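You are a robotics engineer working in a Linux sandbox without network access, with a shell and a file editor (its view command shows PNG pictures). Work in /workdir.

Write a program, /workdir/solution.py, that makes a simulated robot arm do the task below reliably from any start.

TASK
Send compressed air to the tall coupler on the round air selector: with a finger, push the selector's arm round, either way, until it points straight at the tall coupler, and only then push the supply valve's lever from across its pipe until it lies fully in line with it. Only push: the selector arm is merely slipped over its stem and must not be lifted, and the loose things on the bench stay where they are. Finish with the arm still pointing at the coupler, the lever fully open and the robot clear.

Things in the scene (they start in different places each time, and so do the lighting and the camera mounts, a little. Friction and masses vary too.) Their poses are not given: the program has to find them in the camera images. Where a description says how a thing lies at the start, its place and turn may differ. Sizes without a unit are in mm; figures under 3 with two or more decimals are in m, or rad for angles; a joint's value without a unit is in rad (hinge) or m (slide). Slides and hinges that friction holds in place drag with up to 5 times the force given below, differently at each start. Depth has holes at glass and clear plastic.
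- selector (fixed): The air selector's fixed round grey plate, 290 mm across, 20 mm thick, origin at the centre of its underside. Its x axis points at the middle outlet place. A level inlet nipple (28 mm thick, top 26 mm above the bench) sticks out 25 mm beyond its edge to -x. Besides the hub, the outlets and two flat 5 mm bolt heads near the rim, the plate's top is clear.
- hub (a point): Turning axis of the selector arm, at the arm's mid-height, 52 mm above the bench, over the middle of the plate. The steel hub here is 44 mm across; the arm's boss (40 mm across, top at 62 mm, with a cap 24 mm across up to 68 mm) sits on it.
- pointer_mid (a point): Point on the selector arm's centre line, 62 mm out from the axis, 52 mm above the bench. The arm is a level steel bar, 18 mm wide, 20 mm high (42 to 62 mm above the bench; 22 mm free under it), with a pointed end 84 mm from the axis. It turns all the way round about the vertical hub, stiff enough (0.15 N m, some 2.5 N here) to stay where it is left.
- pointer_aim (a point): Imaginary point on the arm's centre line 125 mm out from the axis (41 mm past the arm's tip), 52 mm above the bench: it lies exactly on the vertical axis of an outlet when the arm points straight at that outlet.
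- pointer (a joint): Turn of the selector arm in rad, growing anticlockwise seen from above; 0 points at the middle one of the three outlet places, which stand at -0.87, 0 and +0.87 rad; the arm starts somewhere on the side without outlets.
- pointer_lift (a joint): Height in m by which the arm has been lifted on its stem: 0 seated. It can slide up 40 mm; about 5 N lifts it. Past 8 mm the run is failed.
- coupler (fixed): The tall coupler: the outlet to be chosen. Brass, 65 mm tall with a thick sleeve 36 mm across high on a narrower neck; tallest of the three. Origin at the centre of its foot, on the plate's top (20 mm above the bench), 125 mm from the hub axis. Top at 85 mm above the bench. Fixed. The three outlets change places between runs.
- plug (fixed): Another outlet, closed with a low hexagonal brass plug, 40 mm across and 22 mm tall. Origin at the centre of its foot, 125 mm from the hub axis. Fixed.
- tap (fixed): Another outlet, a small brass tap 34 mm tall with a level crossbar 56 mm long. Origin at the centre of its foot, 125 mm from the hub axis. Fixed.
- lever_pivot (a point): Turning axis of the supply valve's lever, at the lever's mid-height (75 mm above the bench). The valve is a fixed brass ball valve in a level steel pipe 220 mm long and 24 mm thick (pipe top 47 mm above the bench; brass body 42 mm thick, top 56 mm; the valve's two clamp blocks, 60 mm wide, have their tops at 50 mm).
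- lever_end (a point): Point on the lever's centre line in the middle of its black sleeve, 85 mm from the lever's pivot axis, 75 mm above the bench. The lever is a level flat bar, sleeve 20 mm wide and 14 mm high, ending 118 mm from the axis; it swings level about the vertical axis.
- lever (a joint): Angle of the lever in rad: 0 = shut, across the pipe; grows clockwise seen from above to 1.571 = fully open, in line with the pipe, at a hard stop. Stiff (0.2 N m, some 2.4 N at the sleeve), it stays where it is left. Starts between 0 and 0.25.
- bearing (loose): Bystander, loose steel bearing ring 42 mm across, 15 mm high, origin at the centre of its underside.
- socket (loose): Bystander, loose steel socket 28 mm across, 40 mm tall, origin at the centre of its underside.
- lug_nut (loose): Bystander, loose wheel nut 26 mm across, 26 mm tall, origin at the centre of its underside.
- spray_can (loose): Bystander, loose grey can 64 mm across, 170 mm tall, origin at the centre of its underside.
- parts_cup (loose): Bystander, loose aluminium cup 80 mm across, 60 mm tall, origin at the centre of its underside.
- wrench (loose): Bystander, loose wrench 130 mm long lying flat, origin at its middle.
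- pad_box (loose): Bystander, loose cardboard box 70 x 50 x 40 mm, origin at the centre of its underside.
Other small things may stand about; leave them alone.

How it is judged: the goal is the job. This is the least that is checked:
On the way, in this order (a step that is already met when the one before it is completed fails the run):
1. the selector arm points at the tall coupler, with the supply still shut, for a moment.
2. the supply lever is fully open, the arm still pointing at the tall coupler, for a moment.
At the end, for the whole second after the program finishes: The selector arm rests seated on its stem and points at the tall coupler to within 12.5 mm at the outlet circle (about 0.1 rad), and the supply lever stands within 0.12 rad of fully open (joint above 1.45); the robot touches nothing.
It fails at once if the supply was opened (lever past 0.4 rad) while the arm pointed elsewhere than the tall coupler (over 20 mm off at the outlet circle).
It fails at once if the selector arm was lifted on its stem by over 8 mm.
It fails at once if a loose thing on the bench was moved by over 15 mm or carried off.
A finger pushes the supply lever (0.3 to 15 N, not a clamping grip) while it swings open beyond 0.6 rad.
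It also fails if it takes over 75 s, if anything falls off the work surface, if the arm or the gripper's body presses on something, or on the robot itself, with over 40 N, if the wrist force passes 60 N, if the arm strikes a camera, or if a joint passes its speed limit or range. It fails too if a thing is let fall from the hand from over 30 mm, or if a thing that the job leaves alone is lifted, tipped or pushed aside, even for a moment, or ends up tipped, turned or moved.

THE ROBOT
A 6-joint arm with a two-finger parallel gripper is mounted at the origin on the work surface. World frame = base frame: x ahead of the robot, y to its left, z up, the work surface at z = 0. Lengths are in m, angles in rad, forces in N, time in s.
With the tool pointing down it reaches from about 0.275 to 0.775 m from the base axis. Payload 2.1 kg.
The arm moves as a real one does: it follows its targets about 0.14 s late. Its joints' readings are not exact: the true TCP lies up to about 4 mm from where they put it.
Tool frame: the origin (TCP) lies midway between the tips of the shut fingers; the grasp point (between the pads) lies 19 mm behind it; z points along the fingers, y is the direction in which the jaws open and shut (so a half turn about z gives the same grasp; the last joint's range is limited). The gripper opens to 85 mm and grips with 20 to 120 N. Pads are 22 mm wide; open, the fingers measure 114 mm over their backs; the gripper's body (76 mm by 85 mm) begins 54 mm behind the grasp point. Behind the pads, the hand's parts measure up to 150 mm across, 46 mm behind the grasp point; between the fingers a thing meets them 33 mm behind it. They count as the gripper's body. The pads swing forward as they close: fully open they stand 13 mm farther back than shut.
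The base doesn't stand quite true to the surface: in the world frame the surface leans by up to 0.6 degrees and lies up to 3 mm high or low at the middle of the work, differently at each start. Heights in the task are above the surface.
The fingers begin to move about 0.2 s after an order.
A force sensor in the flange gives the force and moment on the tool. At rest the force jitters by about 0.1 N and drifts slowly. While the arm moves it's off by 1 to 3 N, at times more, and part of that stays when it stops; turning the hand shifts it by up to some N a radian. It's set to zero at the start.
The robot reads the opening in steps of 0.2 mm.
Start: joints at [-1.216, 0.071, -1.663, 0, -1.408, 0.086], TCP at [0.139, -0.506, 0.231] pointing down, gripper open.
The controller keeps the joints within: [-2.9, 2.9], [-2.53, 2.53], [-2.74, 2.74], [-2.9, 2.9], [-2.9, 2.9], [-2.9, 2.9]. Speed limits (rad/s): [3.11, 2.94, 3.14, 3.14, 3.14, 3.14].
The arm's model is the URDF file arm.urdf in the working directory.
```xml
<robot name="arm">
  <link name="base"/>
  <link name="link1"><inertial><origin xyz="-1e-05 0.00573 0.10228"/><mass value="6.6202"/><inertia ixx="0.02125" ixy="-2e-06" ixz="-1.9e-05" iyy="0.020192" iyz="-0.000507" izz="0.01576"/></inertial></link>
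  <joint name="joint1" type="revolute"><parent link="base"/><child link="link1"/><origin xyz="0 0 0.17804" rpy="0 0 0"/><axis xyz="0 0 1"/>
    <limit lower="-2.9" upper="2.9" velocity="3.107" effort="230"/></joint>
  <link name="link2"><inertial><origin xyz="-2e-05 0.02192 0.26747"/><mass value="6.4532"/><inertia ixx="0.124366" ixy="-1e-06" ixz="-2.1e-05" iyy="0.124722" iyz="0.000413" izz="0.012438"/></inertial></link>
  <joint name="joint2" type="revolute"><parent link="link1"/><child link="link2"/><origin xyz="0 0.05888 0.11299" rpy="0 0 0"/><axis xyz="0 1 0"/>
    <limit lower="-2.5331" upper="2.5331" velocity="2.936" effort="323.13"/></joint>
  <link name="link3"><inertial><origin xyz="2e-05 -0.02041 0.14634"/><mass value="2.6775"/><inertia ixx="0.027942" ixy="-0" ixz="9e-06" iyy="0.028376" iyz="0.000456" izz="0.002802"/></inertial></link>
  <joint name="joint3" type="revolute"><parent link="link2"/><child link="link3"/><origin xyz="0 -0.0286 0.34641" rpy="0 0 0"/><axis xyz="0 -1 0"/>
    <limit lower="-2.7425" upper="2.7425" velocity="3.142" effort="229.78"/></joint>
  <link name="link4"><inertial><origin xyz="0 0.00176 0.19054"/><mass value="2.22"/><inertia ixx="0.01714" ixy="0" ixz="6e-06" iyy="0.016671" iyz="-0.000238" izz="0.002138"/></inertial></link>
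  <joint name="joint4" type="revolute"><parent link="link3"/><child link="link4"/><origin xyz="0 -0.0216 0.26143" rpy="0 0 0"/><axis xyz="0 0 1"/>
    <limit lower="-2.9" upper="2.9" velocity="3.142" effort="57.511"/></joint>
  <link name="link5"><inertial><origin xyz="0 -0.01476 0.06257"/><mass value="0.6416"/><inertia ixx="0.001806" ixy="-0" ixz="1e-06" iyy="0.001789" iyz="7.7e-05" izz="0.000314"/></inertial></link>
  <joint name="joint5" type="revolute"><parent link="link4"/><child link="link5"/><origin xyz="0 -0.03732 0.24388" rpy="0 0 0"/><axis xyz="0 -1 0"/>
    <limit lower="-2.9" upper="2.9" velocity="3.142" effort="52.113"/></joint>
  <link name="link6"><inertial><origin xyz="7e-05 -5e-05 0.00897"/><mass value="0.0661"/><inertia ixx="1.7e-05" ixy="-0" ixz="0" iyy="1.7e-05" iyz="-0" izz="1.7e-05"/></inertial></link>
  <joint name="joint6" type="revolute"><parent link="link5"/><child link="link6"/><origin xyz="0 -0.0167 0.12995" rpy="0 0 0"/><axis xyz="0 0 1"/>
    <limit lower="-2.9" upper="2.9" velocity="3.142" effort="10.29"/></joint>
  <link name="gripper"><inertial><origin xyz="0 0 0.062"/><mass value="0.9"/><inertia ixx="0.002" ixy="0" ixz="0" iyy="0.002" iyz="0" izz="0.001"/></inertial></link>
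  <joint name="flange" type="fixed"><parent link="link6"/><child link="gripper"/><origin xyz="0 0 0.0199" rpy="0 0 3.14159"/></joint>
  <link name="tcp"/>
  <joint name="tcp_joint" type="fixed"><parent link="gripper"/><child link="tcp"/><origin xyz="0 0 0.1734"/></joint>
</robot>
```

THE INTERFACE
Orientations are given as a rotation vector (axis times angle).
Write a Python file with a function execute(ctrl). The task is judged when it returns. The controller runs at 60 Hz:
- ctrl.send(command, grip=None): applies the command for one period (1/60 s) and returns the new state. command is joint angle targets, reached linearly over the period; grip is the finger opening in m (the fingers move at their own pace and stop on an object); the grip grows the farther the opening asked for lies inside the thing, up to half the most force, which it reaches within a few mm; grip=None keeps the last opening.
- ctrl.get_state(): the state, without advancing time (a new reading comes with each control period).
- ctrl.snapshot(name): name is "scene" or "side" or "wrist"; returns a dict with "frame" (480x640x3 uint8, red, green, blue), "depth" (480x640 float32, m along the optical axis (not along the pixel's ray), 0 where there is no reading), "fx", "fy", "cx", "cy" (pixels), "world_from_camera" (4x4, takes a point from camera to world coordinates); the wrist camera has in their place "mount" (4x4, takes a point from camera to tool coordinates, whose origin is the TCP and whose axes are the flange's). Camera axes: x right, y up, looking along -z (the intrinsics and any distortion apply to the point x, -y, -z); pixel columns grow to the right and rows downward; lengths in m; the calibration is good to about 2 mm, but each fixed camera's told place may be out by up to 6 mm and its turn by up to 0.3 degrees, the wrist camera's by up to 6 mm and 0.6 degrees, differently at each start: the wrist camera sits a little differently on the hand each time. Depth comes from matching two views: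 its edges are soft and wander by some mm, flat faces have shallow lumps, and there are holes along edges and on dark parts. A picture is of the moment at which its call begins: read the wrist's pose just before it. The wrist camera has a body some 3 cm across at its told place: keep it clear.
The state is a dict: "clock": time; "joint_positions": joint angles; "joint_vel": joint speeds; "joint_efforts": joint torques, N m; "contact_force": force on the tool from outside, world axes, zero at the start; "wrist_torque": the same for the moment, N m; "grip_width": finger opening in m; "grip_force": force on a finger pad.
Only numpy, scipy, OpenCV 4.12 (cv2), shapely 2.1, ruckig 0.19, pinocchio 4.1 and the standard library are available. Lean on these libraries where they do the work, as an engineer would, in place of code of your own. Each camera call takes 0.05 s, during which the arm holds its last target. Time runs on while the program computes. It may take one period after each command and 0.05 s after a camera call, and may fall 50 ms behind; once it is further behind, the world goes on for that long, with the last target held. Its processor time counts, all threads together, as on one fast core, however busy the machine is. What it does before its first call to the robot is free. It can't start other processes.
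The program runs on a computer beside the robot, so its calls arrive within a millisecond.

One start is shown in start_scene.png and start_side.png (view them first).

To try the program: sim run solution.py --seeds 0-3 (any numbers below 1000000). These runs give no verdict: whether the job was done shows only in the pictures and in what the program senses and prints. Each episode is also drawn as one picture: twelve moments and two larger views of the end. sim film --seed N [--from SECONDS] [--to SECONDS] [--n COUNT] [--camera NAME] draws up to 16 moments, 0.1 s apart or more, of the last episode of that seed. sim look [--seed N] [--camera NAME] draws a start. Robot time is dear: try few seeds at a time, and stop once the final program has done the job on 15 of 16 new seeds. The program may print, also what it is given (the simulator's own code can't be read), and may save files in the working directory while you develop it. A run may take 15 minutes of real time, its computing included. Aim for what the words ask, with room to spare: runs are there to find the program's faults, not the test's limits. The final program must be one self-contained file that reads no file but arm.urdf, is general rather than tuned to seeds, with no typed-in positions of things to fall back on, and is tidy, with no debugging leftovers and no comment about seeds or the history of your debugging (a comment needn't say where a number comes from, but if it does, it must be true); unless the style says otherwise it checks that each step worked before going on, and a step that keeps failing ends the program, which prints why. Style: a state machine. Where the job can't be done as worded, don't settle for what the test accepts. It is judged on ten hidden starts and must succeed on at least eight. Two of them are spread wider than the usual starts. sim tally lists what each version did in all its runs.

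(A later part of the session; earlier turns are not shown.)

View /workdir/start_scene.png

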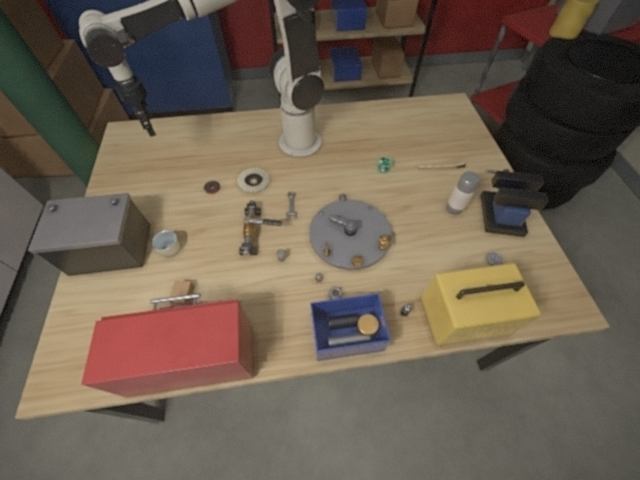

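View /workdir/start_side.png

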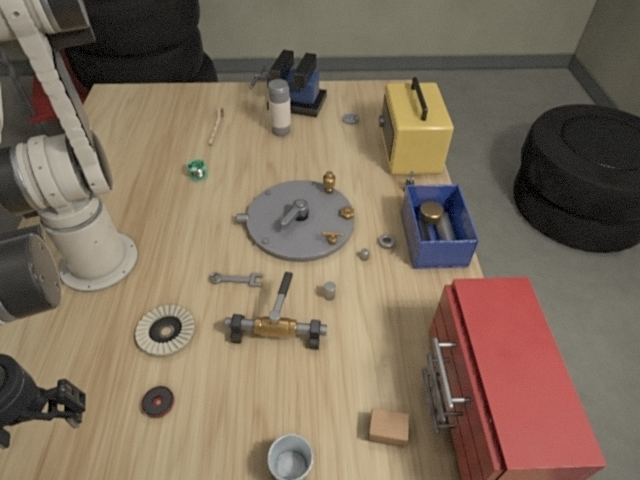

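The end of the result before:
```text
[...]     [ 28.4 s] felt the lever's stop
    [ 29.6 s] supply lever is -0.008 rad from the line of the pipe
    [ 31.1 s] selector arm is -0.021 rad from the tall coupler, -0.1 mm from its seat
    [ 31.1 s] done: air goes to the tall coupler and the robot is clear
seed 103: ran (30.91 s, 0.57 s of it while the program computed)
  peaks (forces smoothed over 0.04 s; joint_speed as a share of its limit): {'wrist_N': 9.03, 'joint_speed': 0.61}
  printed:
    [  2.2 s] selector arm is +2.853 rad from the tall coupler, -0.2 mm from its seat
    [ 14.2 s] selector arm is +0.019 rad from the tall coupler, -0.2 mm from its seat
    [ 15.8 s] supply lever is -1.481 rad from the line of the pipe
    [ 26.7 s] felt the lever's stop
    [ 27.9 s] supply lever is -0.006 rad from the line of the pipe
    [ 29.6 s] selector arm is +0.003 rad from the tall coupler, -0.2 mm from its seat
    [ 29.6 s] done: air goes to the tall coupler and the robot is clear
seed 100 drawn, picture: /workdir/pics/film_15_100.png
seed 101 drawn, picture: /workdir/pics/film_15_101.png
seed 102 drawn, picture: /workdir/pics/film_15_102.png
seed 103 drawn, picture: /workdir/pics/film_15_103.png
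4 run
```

```bash
cd /workdir; sim run solution.py --seeds 104-109 | grep -v drawn; sim run solution.py --seeds 110-115 | grep -v drawn; ls pics
```

```text
seed 104: ran (32.57 s, 0.55 s of it while the program computed)
  peaks (forces smoothed over 0.04 s; joint_speed as a share of its limit): {'wrist_N': 18.28, 'joint_speed': 0.58}
  printed:
    [  2.9 s] selector arm is -2.935 rad from the tall coupler, -0.1 mm from its seat
    [ 15.1 s] selector arm is -0.002 rad from the tall coupler, -0.0 mm from its seat
    [ 16.7 s] supply lever is -1.550 rad from the line of the pipe
    [ 28.2 s] felt the lever's stop
    [ 29.6 s] supply lever is -0.006 rad from the line of the pipe
    [ 31.2 s] selector arm is -0.006 rad from the tall coupler, -0.1 mm from its seat
    [ 31.2 s] done: air goes to the tall coupler and the robot is clear
seed 105: ran (31.18 s, 0.62 s of it while the program computed)
  peaks (forces smoothed over 0.04 s; joint_speed as a share of its limit): {'wrist_N': 13.42, 'joint_speed': 0.39}
  printed:
    [  2.8 s] selector arm is +2.987 rad from the tall coupler, -0.1 mm from its seat
    [ 14.6 s] selector arm is +0.022 rad from the tall coupler, +0.2 mm from its seat
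    [ 16.0 s] supply lever is -1.478 rad from the line of the pipe
    [ 27.2 s] felt the lever's stop
    [ 28.4 s] supply lever is -0.002 rad from the line of the pipe
    [ 29.8 s] selector arm is +0.022 rad from the tall coupler, +0.2 mm from its seat
    [ 29.8 s] done: air goes to the tall coupler and the robot is clear
seed 106: ran (32.78 s, 0.53 s of it while the program computed)
  peaks (forces smoothed over 0.04 s; joint_speed as a share of its limit): {'wrist_N': 10.47, 'joint_speed': 0.62}
  printed:
    [  2.5 s] selector arm is +2.538 rad from the tall coupler, -0.0 mm from its seat
    [ 14.8 s] selector arm is +0.007 rad from the tall coupler, +0.0 mm from its seat
    [ 16.4 s] supply lever is -1.539 rad from the line of the pipe
    [ 28.7 s] felt the lever's stop
    [ 29.9 s] supply lever is -0.003 rad from the line of the pipe
    [ 31.4 s] selector arm is +0.019 rad from the tall coupler, +0.0 mm from its seat
    [ 31.4 s] done: air goes to the tall coupler and the robot is clear
seed 107: ran (45.6 s, 0.67 s of it while the program computed)
  peaks (forces smoothed over 0.04 s; joint_speed as a share of its limit): {'wrist_N': 7.08, 'joint_speed': 0.54}
  printed:
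    [  2.8 s] selector arm is -2.331 rad from the tall coupler, -0.0 mm from its seat
    [ 14.0 s] selector arm is +0.034 rad from the tall coupler, -0.0 mm from its seat
    [ 21.3 s] selector arm is +0.030 rad from the tall coupler, -0.0 mm from its seat
    [ 29.1 s] selector arm is +0.004 rad from the tall coupler, -0.1 mm from its seat
    [ 30.7 s] supply lever is -1.524 rad from the line of the pipe
    [ 41.3 s] felt the lever's stop
    [ 42.6 s] supply lever is +0.001 rad from the line of the pipe
    [ 44.2 s] selector arm is +0.004 rad from the tall coupler, -0.0 mm from its seat
    [ 44.2 s] done: air goes to the tall coupler and the robot is clear
seed 108: ran (28.45 s, 0.5 s of it while the program computed)
  peaks (forces smoothed over 0.04 s; joint_speed as a share of its limit): {'wrist_N': 12.19, 'joint_speed': 0.5}
  printed:
    [  2.8 s] selector arm is -0.918 rad from the tall coupler, -0.3 mm from its seat
    [ 11.7 s] selector arm is +0.006 rad from the tall coupler, -0.2 mm from its seat
    [ 13.4 s] supply lever is -1.343 rad from the line of the pipe
    [ 24.2 s] felt the lever's stop
    [ 25.4 s] supply lever is -0.000 rad from the line of the pipe
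    [ 27.1 s] selector arm is +0.002 rad from the tall coupler, -0.2 mm from its seat
    [ 27.1 s] done: air goes to the tall coupler and the robot is clear
seed 109: ran (39.44 s, 0.62 s of it while the program computed)
  peaks (forces smoothed over 0.04 s; joint_speed as a share of its limit): {'wrist_N': 12.1, 'joint_speed': 0.62}
  printed:
    [  2.3 s] selector arm is +3.131 rad from the tall coupler, -0.1 mm from its seat
    [ 14.5 s] selector arm is +0.049 rad from the tall coupler, -0.1 mm from its seat
    [ 22.7 s] selector arm is +0.018 rad from the tall coupler, -0.1 mm from its seat
    [ 24.6 s] supply lever is -1.349 rad from the line of the pipe
    [ 35.1 s] felt the lever's stop
    [ 36.1 s] supply lever is -0.002 rad from the line of the pipe
    [ 38.0 s] selector arm is +0.022 rad from the tall coupler, -0.0 mm from its seat
    [ 38.0 s] done: air goes to the tall coupler and the robot is clear
6 run
seed 110: ran (40.19 s, 0.57 s of it while the program computed)
  peaks (forces smoothed over 0.04 s; joint_speed as a share of its limit): {'wrist_N': 14.96, 'joint_speed': 0.62}
  printed:
    [  2.2 s] selector arm is +2.931 rad from the tall coupler, -0.3 mm from its seat
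    [ 14.1 s] selector arm is +0.058 rad from the tall coupler, -0.3 mm from its seat
    [ 23.0 s] selector arm is -0.007 rad from the tall coupler, -0.3 mm from its seat
    [ 24.9 s] supply lever is -1.476 rad from the line of the pipe
    [ 35.8 s] felt the lever's stop
    [ 36.9 s] supply lever is -0.001 rad from the line of the pipe
    [ 38.8 s] selector arm is -0.001 rad from the tall coupler, -0.3 mm from its seat
    [ 38.8 s] done: air goes to the tall coupler and the robot is clear
seed 111: ran (31.28 s, 0.47 s of it while the program computed)
  peaks (forces smoothed over 0.04 s; joint_speed as a share of its limit): {'wrist_N': 10.31, 'joint_speed': 0.62}
  printed:
    [  2.6 s] selector arm is +1.916 rad from the tall coupler, -0.0 mm from its seat
    [ 14.2 s] selector arm is +0.019 rad from the tall coupler, -0.1 mm from its seat
    [ 16.0 s] supply lever is -1.438 rad from the line of the pipe
    [ 27.2 s] felt the lever's stop
    [ 28.1 s] supply lever is +0.001 rad from the line of the pipe
    [ 29.9 s] selector arm is +0.017 rad from the tall coupler, -0.1 mm from its seat
    [ 29.9 s] done: air goes to the tall coupler and the robot is clear
seed 112: ran (32.56 s, 0.57 s of it while the program computed)
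  peaks (forces smoothed over 0.04 s; joint_speed as a share of its limit): {'wrist_N': 14.58, 'joint_speed': 0.62}
  printed:
    [  3.1 s] selector arm is -1.348 rad from the tall coupler, -0.0 mm from its seat
    [ 13.2 s] selector arm is -0.002 rad from the tall coupler, -0.1 mm from its seat
    [ 15.1 s] supply lever is -1.373 rad from the line of the pipe
    [ 28.0 s] felt the lever's stop
    [ 29.3 s] supply lever is -0.008 rad from the line of the pipe
    [ 31.2 s] selector arm is -0.011 rad from the tall coupler, -0.1 mm from its seat
    [ 31.2 s] done: air goes to the tall coupler and the robot is clear
seed 113: ran (28.27 s, 0.51 s of it while the program computed)
  peaks (forces smoothed over 0.04 s; joint_speed as a share of its limit): {'wrist_N': 14.79, 'joint_speed': 0.52}
  printed:
    [  2.8 s] selector arm is +0.623 rad from the tall coupler, -0.2 mm from its seat
    [ 11.8 s] selector arm is -0.003 rad from the tall coupler, -0.3 mm from its seat
    [ 13.6 s] supply lever is -1.398 rad from the line of the pipe
    [ 23.9 s] felt the lever's stop
    [ 25.1 s] supply lever is -0.014 rad from the line of the pipe
    [ 26.9 s] selector arm is -0.006 rad from the tall coupler, -0.3 mm from its seat
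    [ 26.9 s] done: air goes to the tall coupler and the robot is clear
seed 114: ran (31.94 s, 0.53 s of it while the program computed)
  peaks (forces smoothed over 0.04 s; joint_speed as a share of its limit): {'wrist_N': 9.78, 'joint_speed': 0.61}
  printed:
    [  2.1 s] selector arm is -2.915 rad from the tall coupler, +0.2 mm from its seat
    [ 14.5 s] selector arm is +0.016 rad from the tall coupler, +0.2 mm from its seat
    [ 16.4 s] supply lever is -1.535 rad from the line of the pipe
    [ 27.6 s] felt the lever's stop
    [ 28.7 s] supply lever is +0.002 rad from the line of the pipe
    [ 30.6 s] selector arm is +0.021 rad from the tall coupler, +0.2 mm from its seat
    [ 30.6 s] done: air goes to the tall coupler and the robot is clear
seed 115: ran (36.35 s, 0.63 s of it while the program computed)
  peaks (forces smoothed over 0.04 s; joint_speed as a share of its limit): {'wrist_N': 13.78, 'joint_speed': 0.62}
  printed:
    [  2.1 s] selector arm is +1.814 rad from the tall coupler, +0.0 mm from its seat
    [ 11.9 s] selector arm is +0.051 rad from the tall coupler, -0.1 mm from its seat
    [ 19.8 s] selector arm is +0.005 rad from the tall coupler, -0.1 mm from its seat
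    [ 21.5 s] supply lever is -1.505 rad from the line of the pipe
    [ 32.3 s] felt the lever's stop
    [ 33.3 s] supply lever is -0.003 rad from the line of the pipe
    [ 35.0 s] selector arm is +0.009 rad from the tall coupler, -0.1 mm from its seat
    [ 35.0 s] done: air goes to the tall coupler and the robot is clear
6 run
film_11_0.png
film_11_1.png
film_11_2.png
film_11_3.png
film_15_100.png
film_15_101.png
film_15_102.png
film_15_103.png
film_21_104.png
film_21_105.png
film_21_106.png
film_21_107.png
film_21_108.png
film_21_109.png
film_27_110.png
film_27_111.png
film_27_112.png
film_27_113.png
film_27_114.png
film_27_115.png
film_5_4.png
film_5_5.png
film_5_6.png
film_5_7.png
film_7_5.png
film_7_6.png
look_1.png
look_2.png
look_3.png
look_4.png
look_5.png
look_6.png
look_7.png
```

```bash
cd /workdir; python3 - <<'E'
import cv2,glob,numpy as np
A=[];B=[]
for s in range(100,116):
    im=cv2.imread(glob.glob(f'pics/film_*_{s}.png')[0])
    w=cv2.resize(im[675:1125,:600],(480,360));cv2.putText(w,str(s),(400,30),0,1,(0,0,255),2);A.append(w)
    a=im[0:225,0:300];b=im[450:675,900:1200]
    d=np.clip(cv2.absdiff(cv2.GaussianBlur(a,(3,3),0),cv2.GaussianBlur(b,(3,3),0)).astype(int)*5,0,255).astype(np.uint8)
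    t=cv2.resize(np.vstack([b[65:165,30:260],d[65:165,30:260]]),None,fx=2.1,fy=2.1,interpolation=cv2.INTER_CUBIC);cv2.putText(t,str(s),(5,25),0,.8,(0,0,255),2);B.append(t)
g=lambda L:np.vstack([np.hstack(L[i:i+4]) for i in range(0,16,4)])
cv2.imwrite('a.png',g(A));cv2.imwrite('b.png',g(B))
E
sim film --seed 104 --from 17.5 --to 28 --n 12 --camera side; sim tally
```

View /workdir/a.png

View /workdir/b.png

```text
picture: /workdir/pics/part_0_104.png
version 1, probe.py: 1 runs, on seeds 5; peak wrist force 0 N, highest fall 0 mm, largest shift of a thing to be left alone 0 mm
version 2, probe.py: 4 runs, on seeds 4-7; peak wrist force 2 N, highest fall 0 mm, largest shift of a thing to be left alone 0 mm
version 3, dev.py: 2 runs, on seeds 5-6; peak wrist force 18 N, highest fall 0 mm, largest shift of a thing to be left alone 0 mm
version 4, dev.py: 4 runs, on seeds 0-3; peak wrist force 16 N, highest fall 0 mm, largest shift of a thing to be left alone 0 mm
version 5, solution.py as it stands: 16 runs, on seeds 100-115; peak wrist force 18 N, highest fall 0 mm, largest shift of a thing to be left alone 0 mm
```

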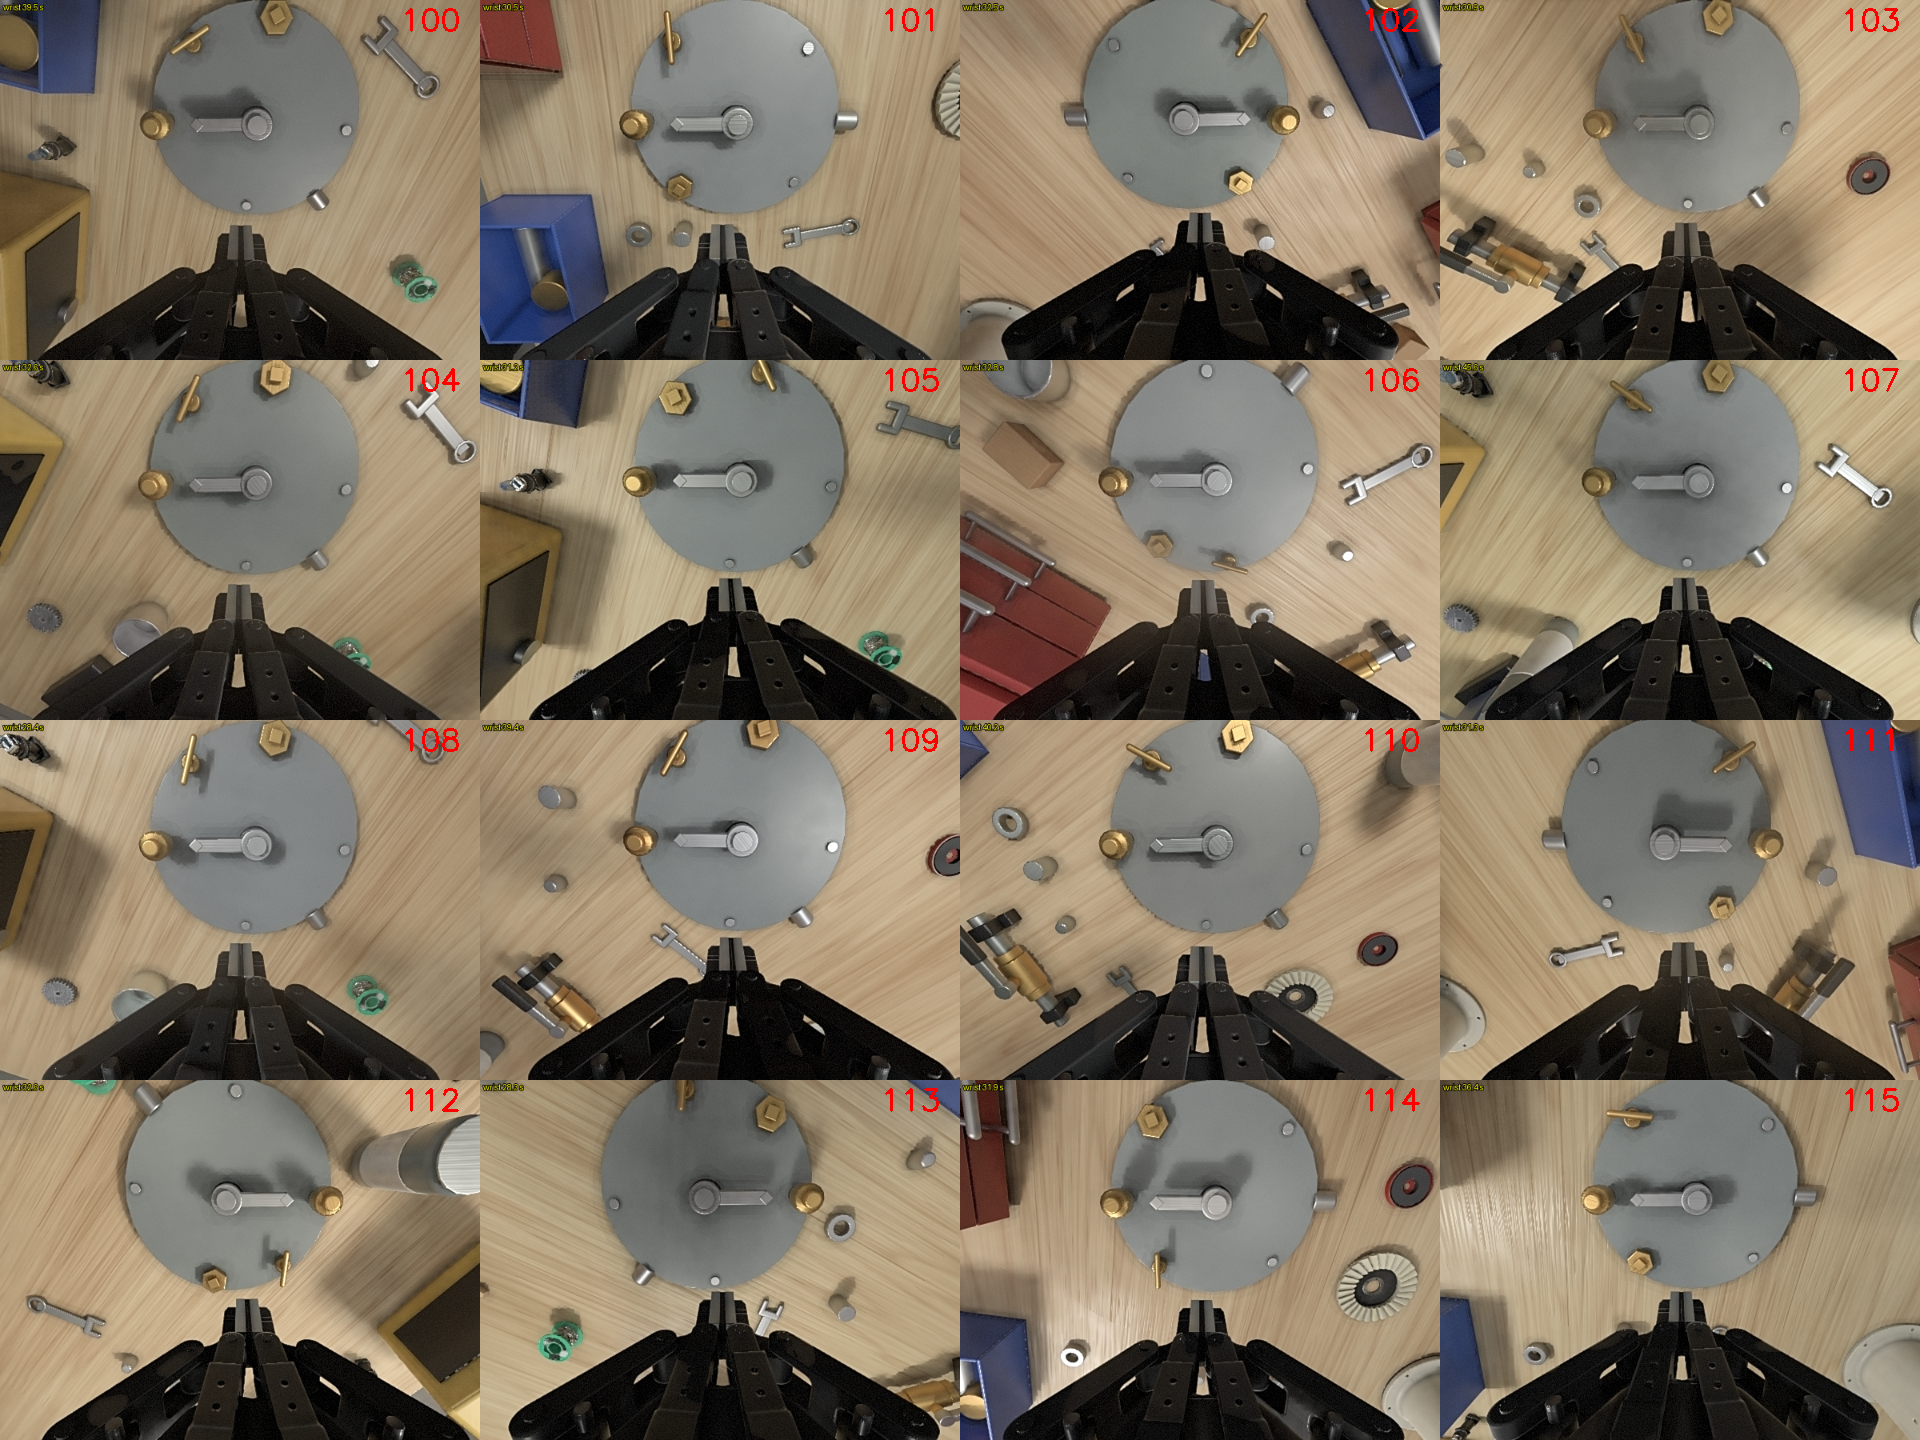

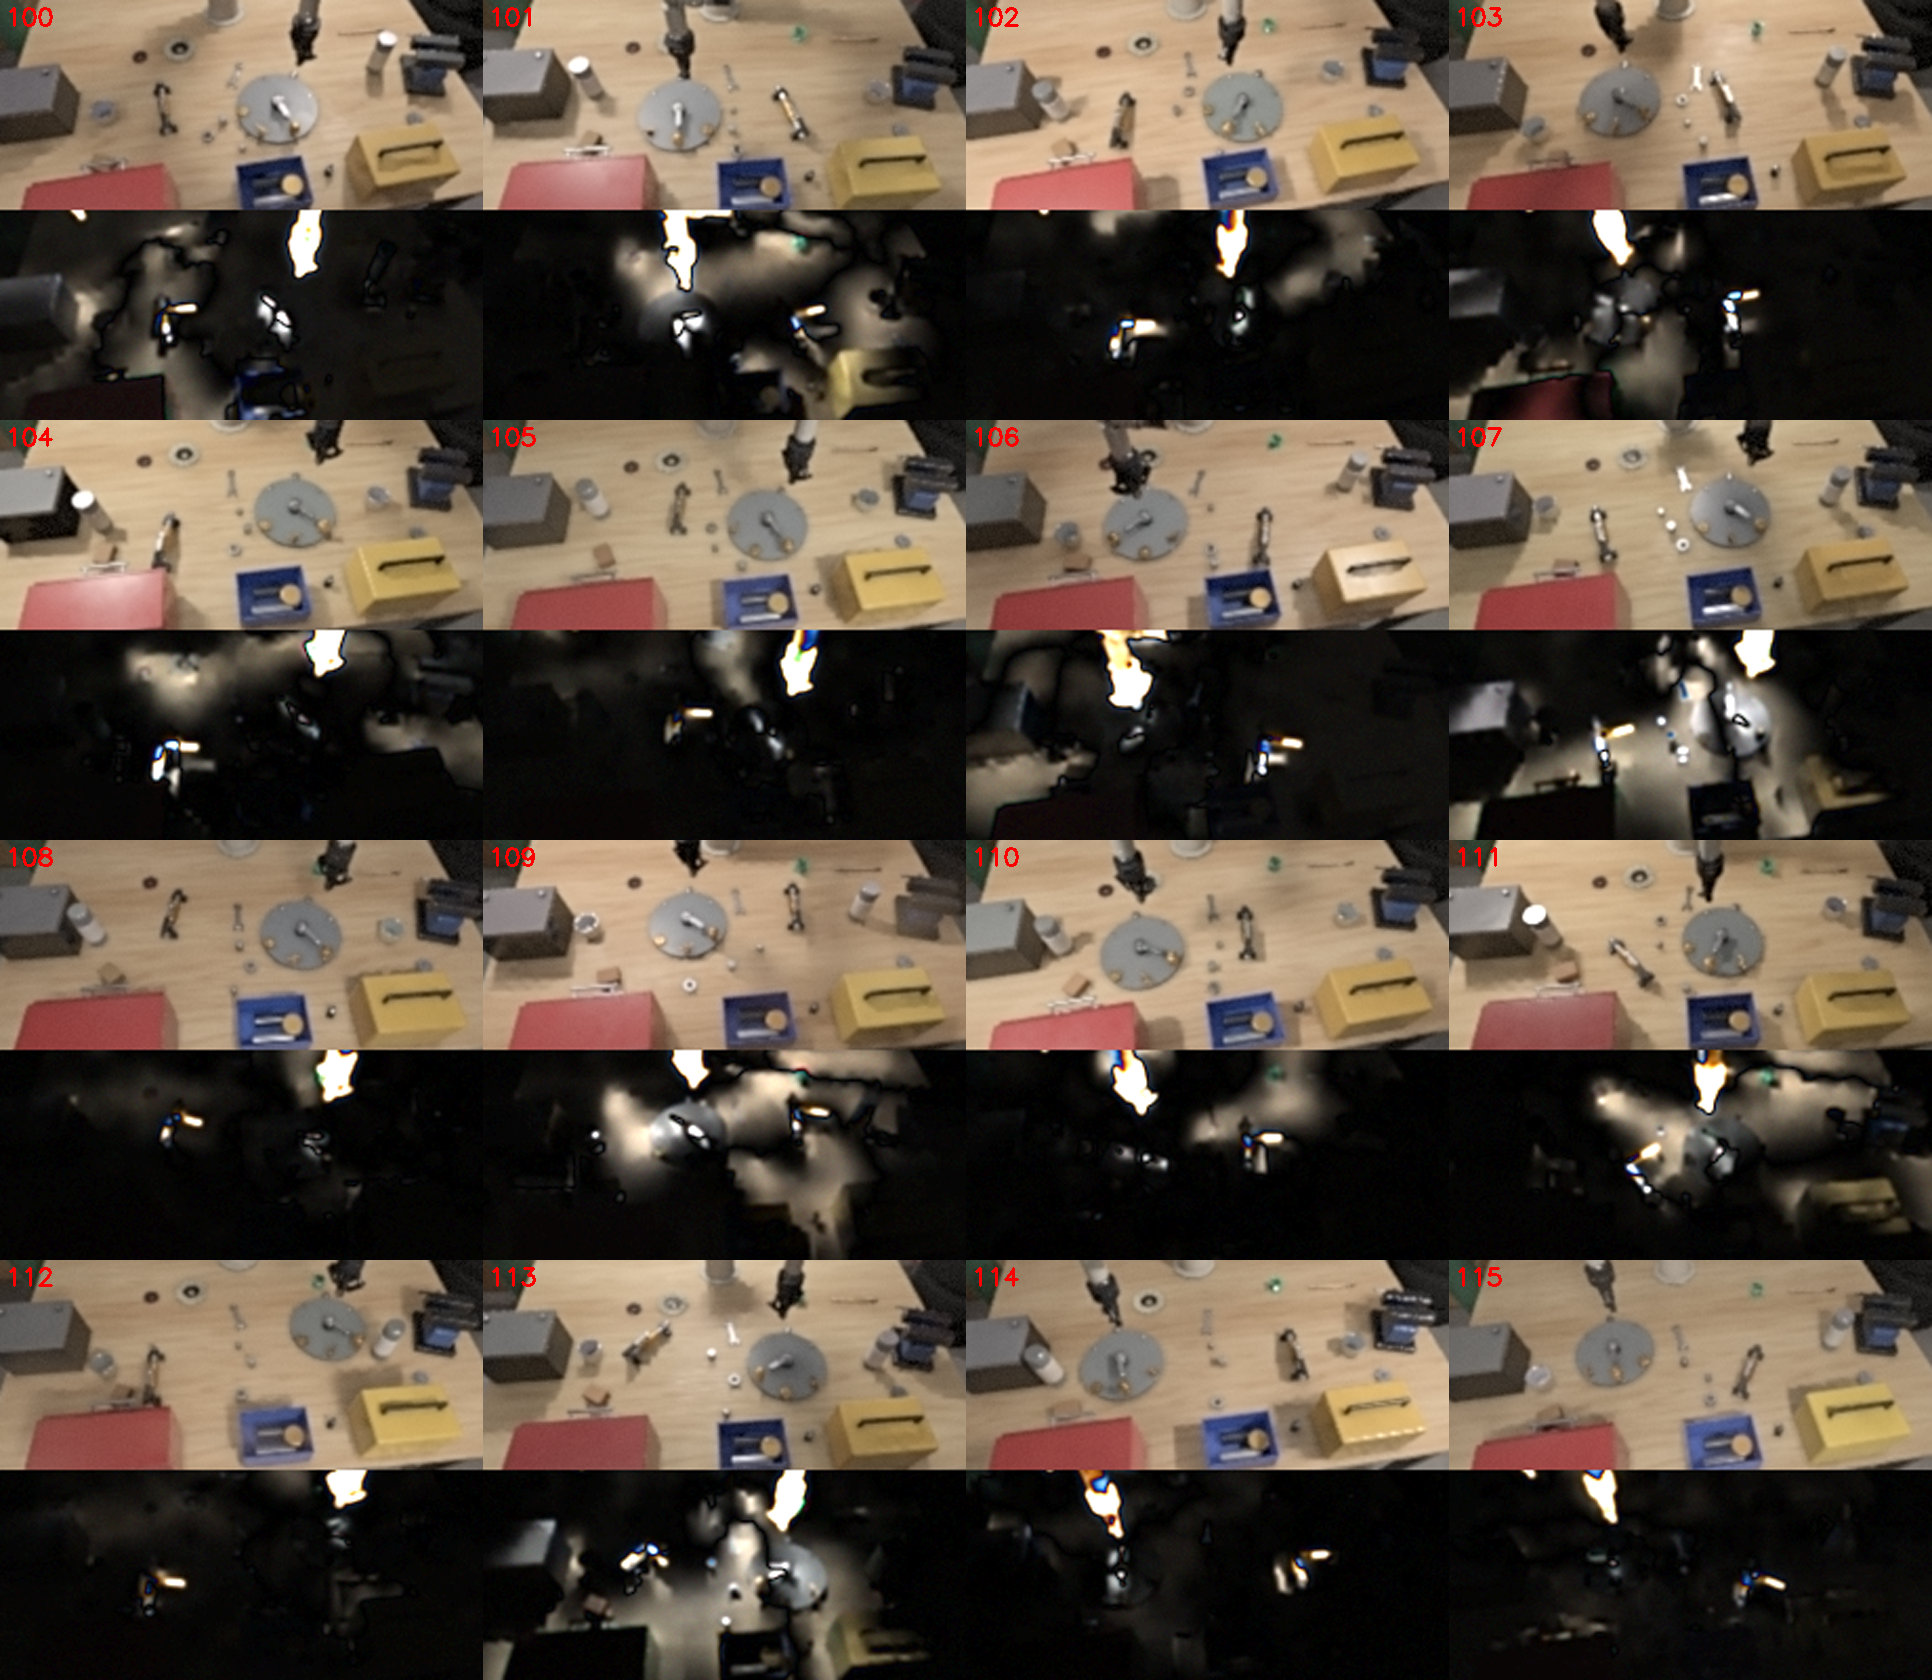

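View /workdir/pics/part_0_104.png

```bash
cd /workdir; sim film --seed 104 --from 25 --to 28 --n 4 --camera wrist; sim film --seed 104 --from 25 --to 28 --n 4 --camera side; ls -t pics | head -3; grep -n "#" solution.py
```

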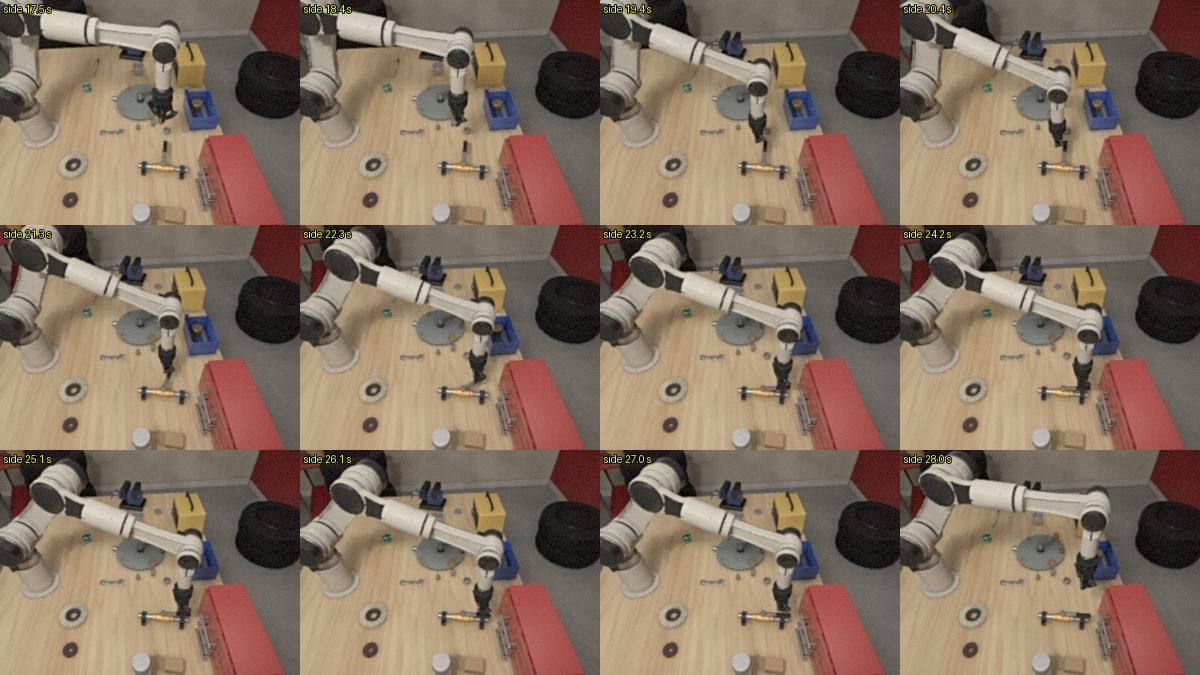

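```text
picture: /workdir/pics/part_1_104.png
picture: /workdir/pics/part_2_104.png
part_2_104.png
part_1_104.png
part_0_104.png
27:PUSH_TIME = 14.0            # needed for one push and the look after it
28:MAX_PUSHES = 5              # for each bar
29:MAX_LOOKS = 3               # for each measurement
36:ENTRY_GAP = 0.014           # between finger and bar on the way down
37:RELEASE_GAP = 0.010         # between finger and bar on the way up
41:AIM_LEAD = 0.02             # the fingers flex, so the selector arm is aimed this far past
42:AIM_TOLERANCE = 0.03        # of the selector arm, before the supply may be opened
43:FINAL_TOLERANCE = 0.06      # of the selector arm, at the end
44:LIFT_TOLERANCE = 0.004      # of the selector arm above its seat
45:OPEN_TOLERANCE = 0.02       # of the lever against the pipe; doubled once its stop is felt
46:STOP_SEARCH = 0.08          # the lever's stop is felt for this far each side of the pipe
50:# Corners of the shut fingertips' cross-section, in one quadrant of the tool's x-y plane.
52:# Boxes round the shut hand: centre x, half size x, half size y, underside above the TCP.
68:    tip_height: float       # of the fingertips while they push
69:    push_radii: tuple       # of the finger at the end of a push, the best first
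70:    roll: float             # how far the finger moves inwards for each rad of the push
73:# The finger slides along the selector arm, which leaves little friction to lift it,
74:# but rolls on the lever, which keeps the force on it low.
87:    goal: float             # the bearing it should have
88:    bench: np.ndarray       # z = bench @ (x, y, 1)
89:    points: np.ndarray      # everything in the picture: x, y, height
129:# ---------------------------------------------------------------- perception
240:    # The depth picture's soft edge loses the last few millimetres of the pads.
303:# -------------------------------------------------------------------- motion
471:            # With no turn, or half a turn, the push ends on the pads' edges.
486:# ------------------------------------------------------------- state machine
505:        self.arm = self.lever = None        # latest sightings
507:        self.last_sense = None              # of the last finished push of the selector arm
529:    # States
566:        # Clockwise is open, so an error above zero means the lever is seen past the pipe.
590:    # Looking
606:            # The open lever hides half the pipe, so the pipe is measured only once.
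642:    # Pushing
679:        # The robot's joints yield a little under the load: make that up.
```

```bash
cd /workdir; rm -rf data __pycache__ dev.py devtail.py off.py off2.py probe.py t.py tr.py v2.py v3.py viz.py a.png b.png m.png sel.png valve.png; ls; sim tally solution.py
```

```text
arm.urdf
pics
solution.py
start_scene.png
start_side.png
version 1, probe.py: 1 runs, on seeds 5; peak wrist force 0 N, highest fall 0 mm, largest shift of a thing to be left alone 0 mm
version 2, probe.py: 4 runs, on seeds 4-7; peak wrist force 2 N, highest fall 0 mm, largest shift of a thing to be left alone 0 mm
version 3, dev.py: 2 runs, on seeds 5-6; peak wrist force 18 N, highest fall 0 mm, largest shift of a thing to be left alone 0 mm
version 4, dev.py: 4 runs, on seeds 0-3; peak wrist force 16 N, highest fall 0 mm, largest shift of a thing to be left alone 0 mm
version 5, solution.py as it stands: 16 runs, on seeds 100-115; peak wrist force 18 N, highest fall 0 mm, largest shift of a thing to be left alone 0 mm
```

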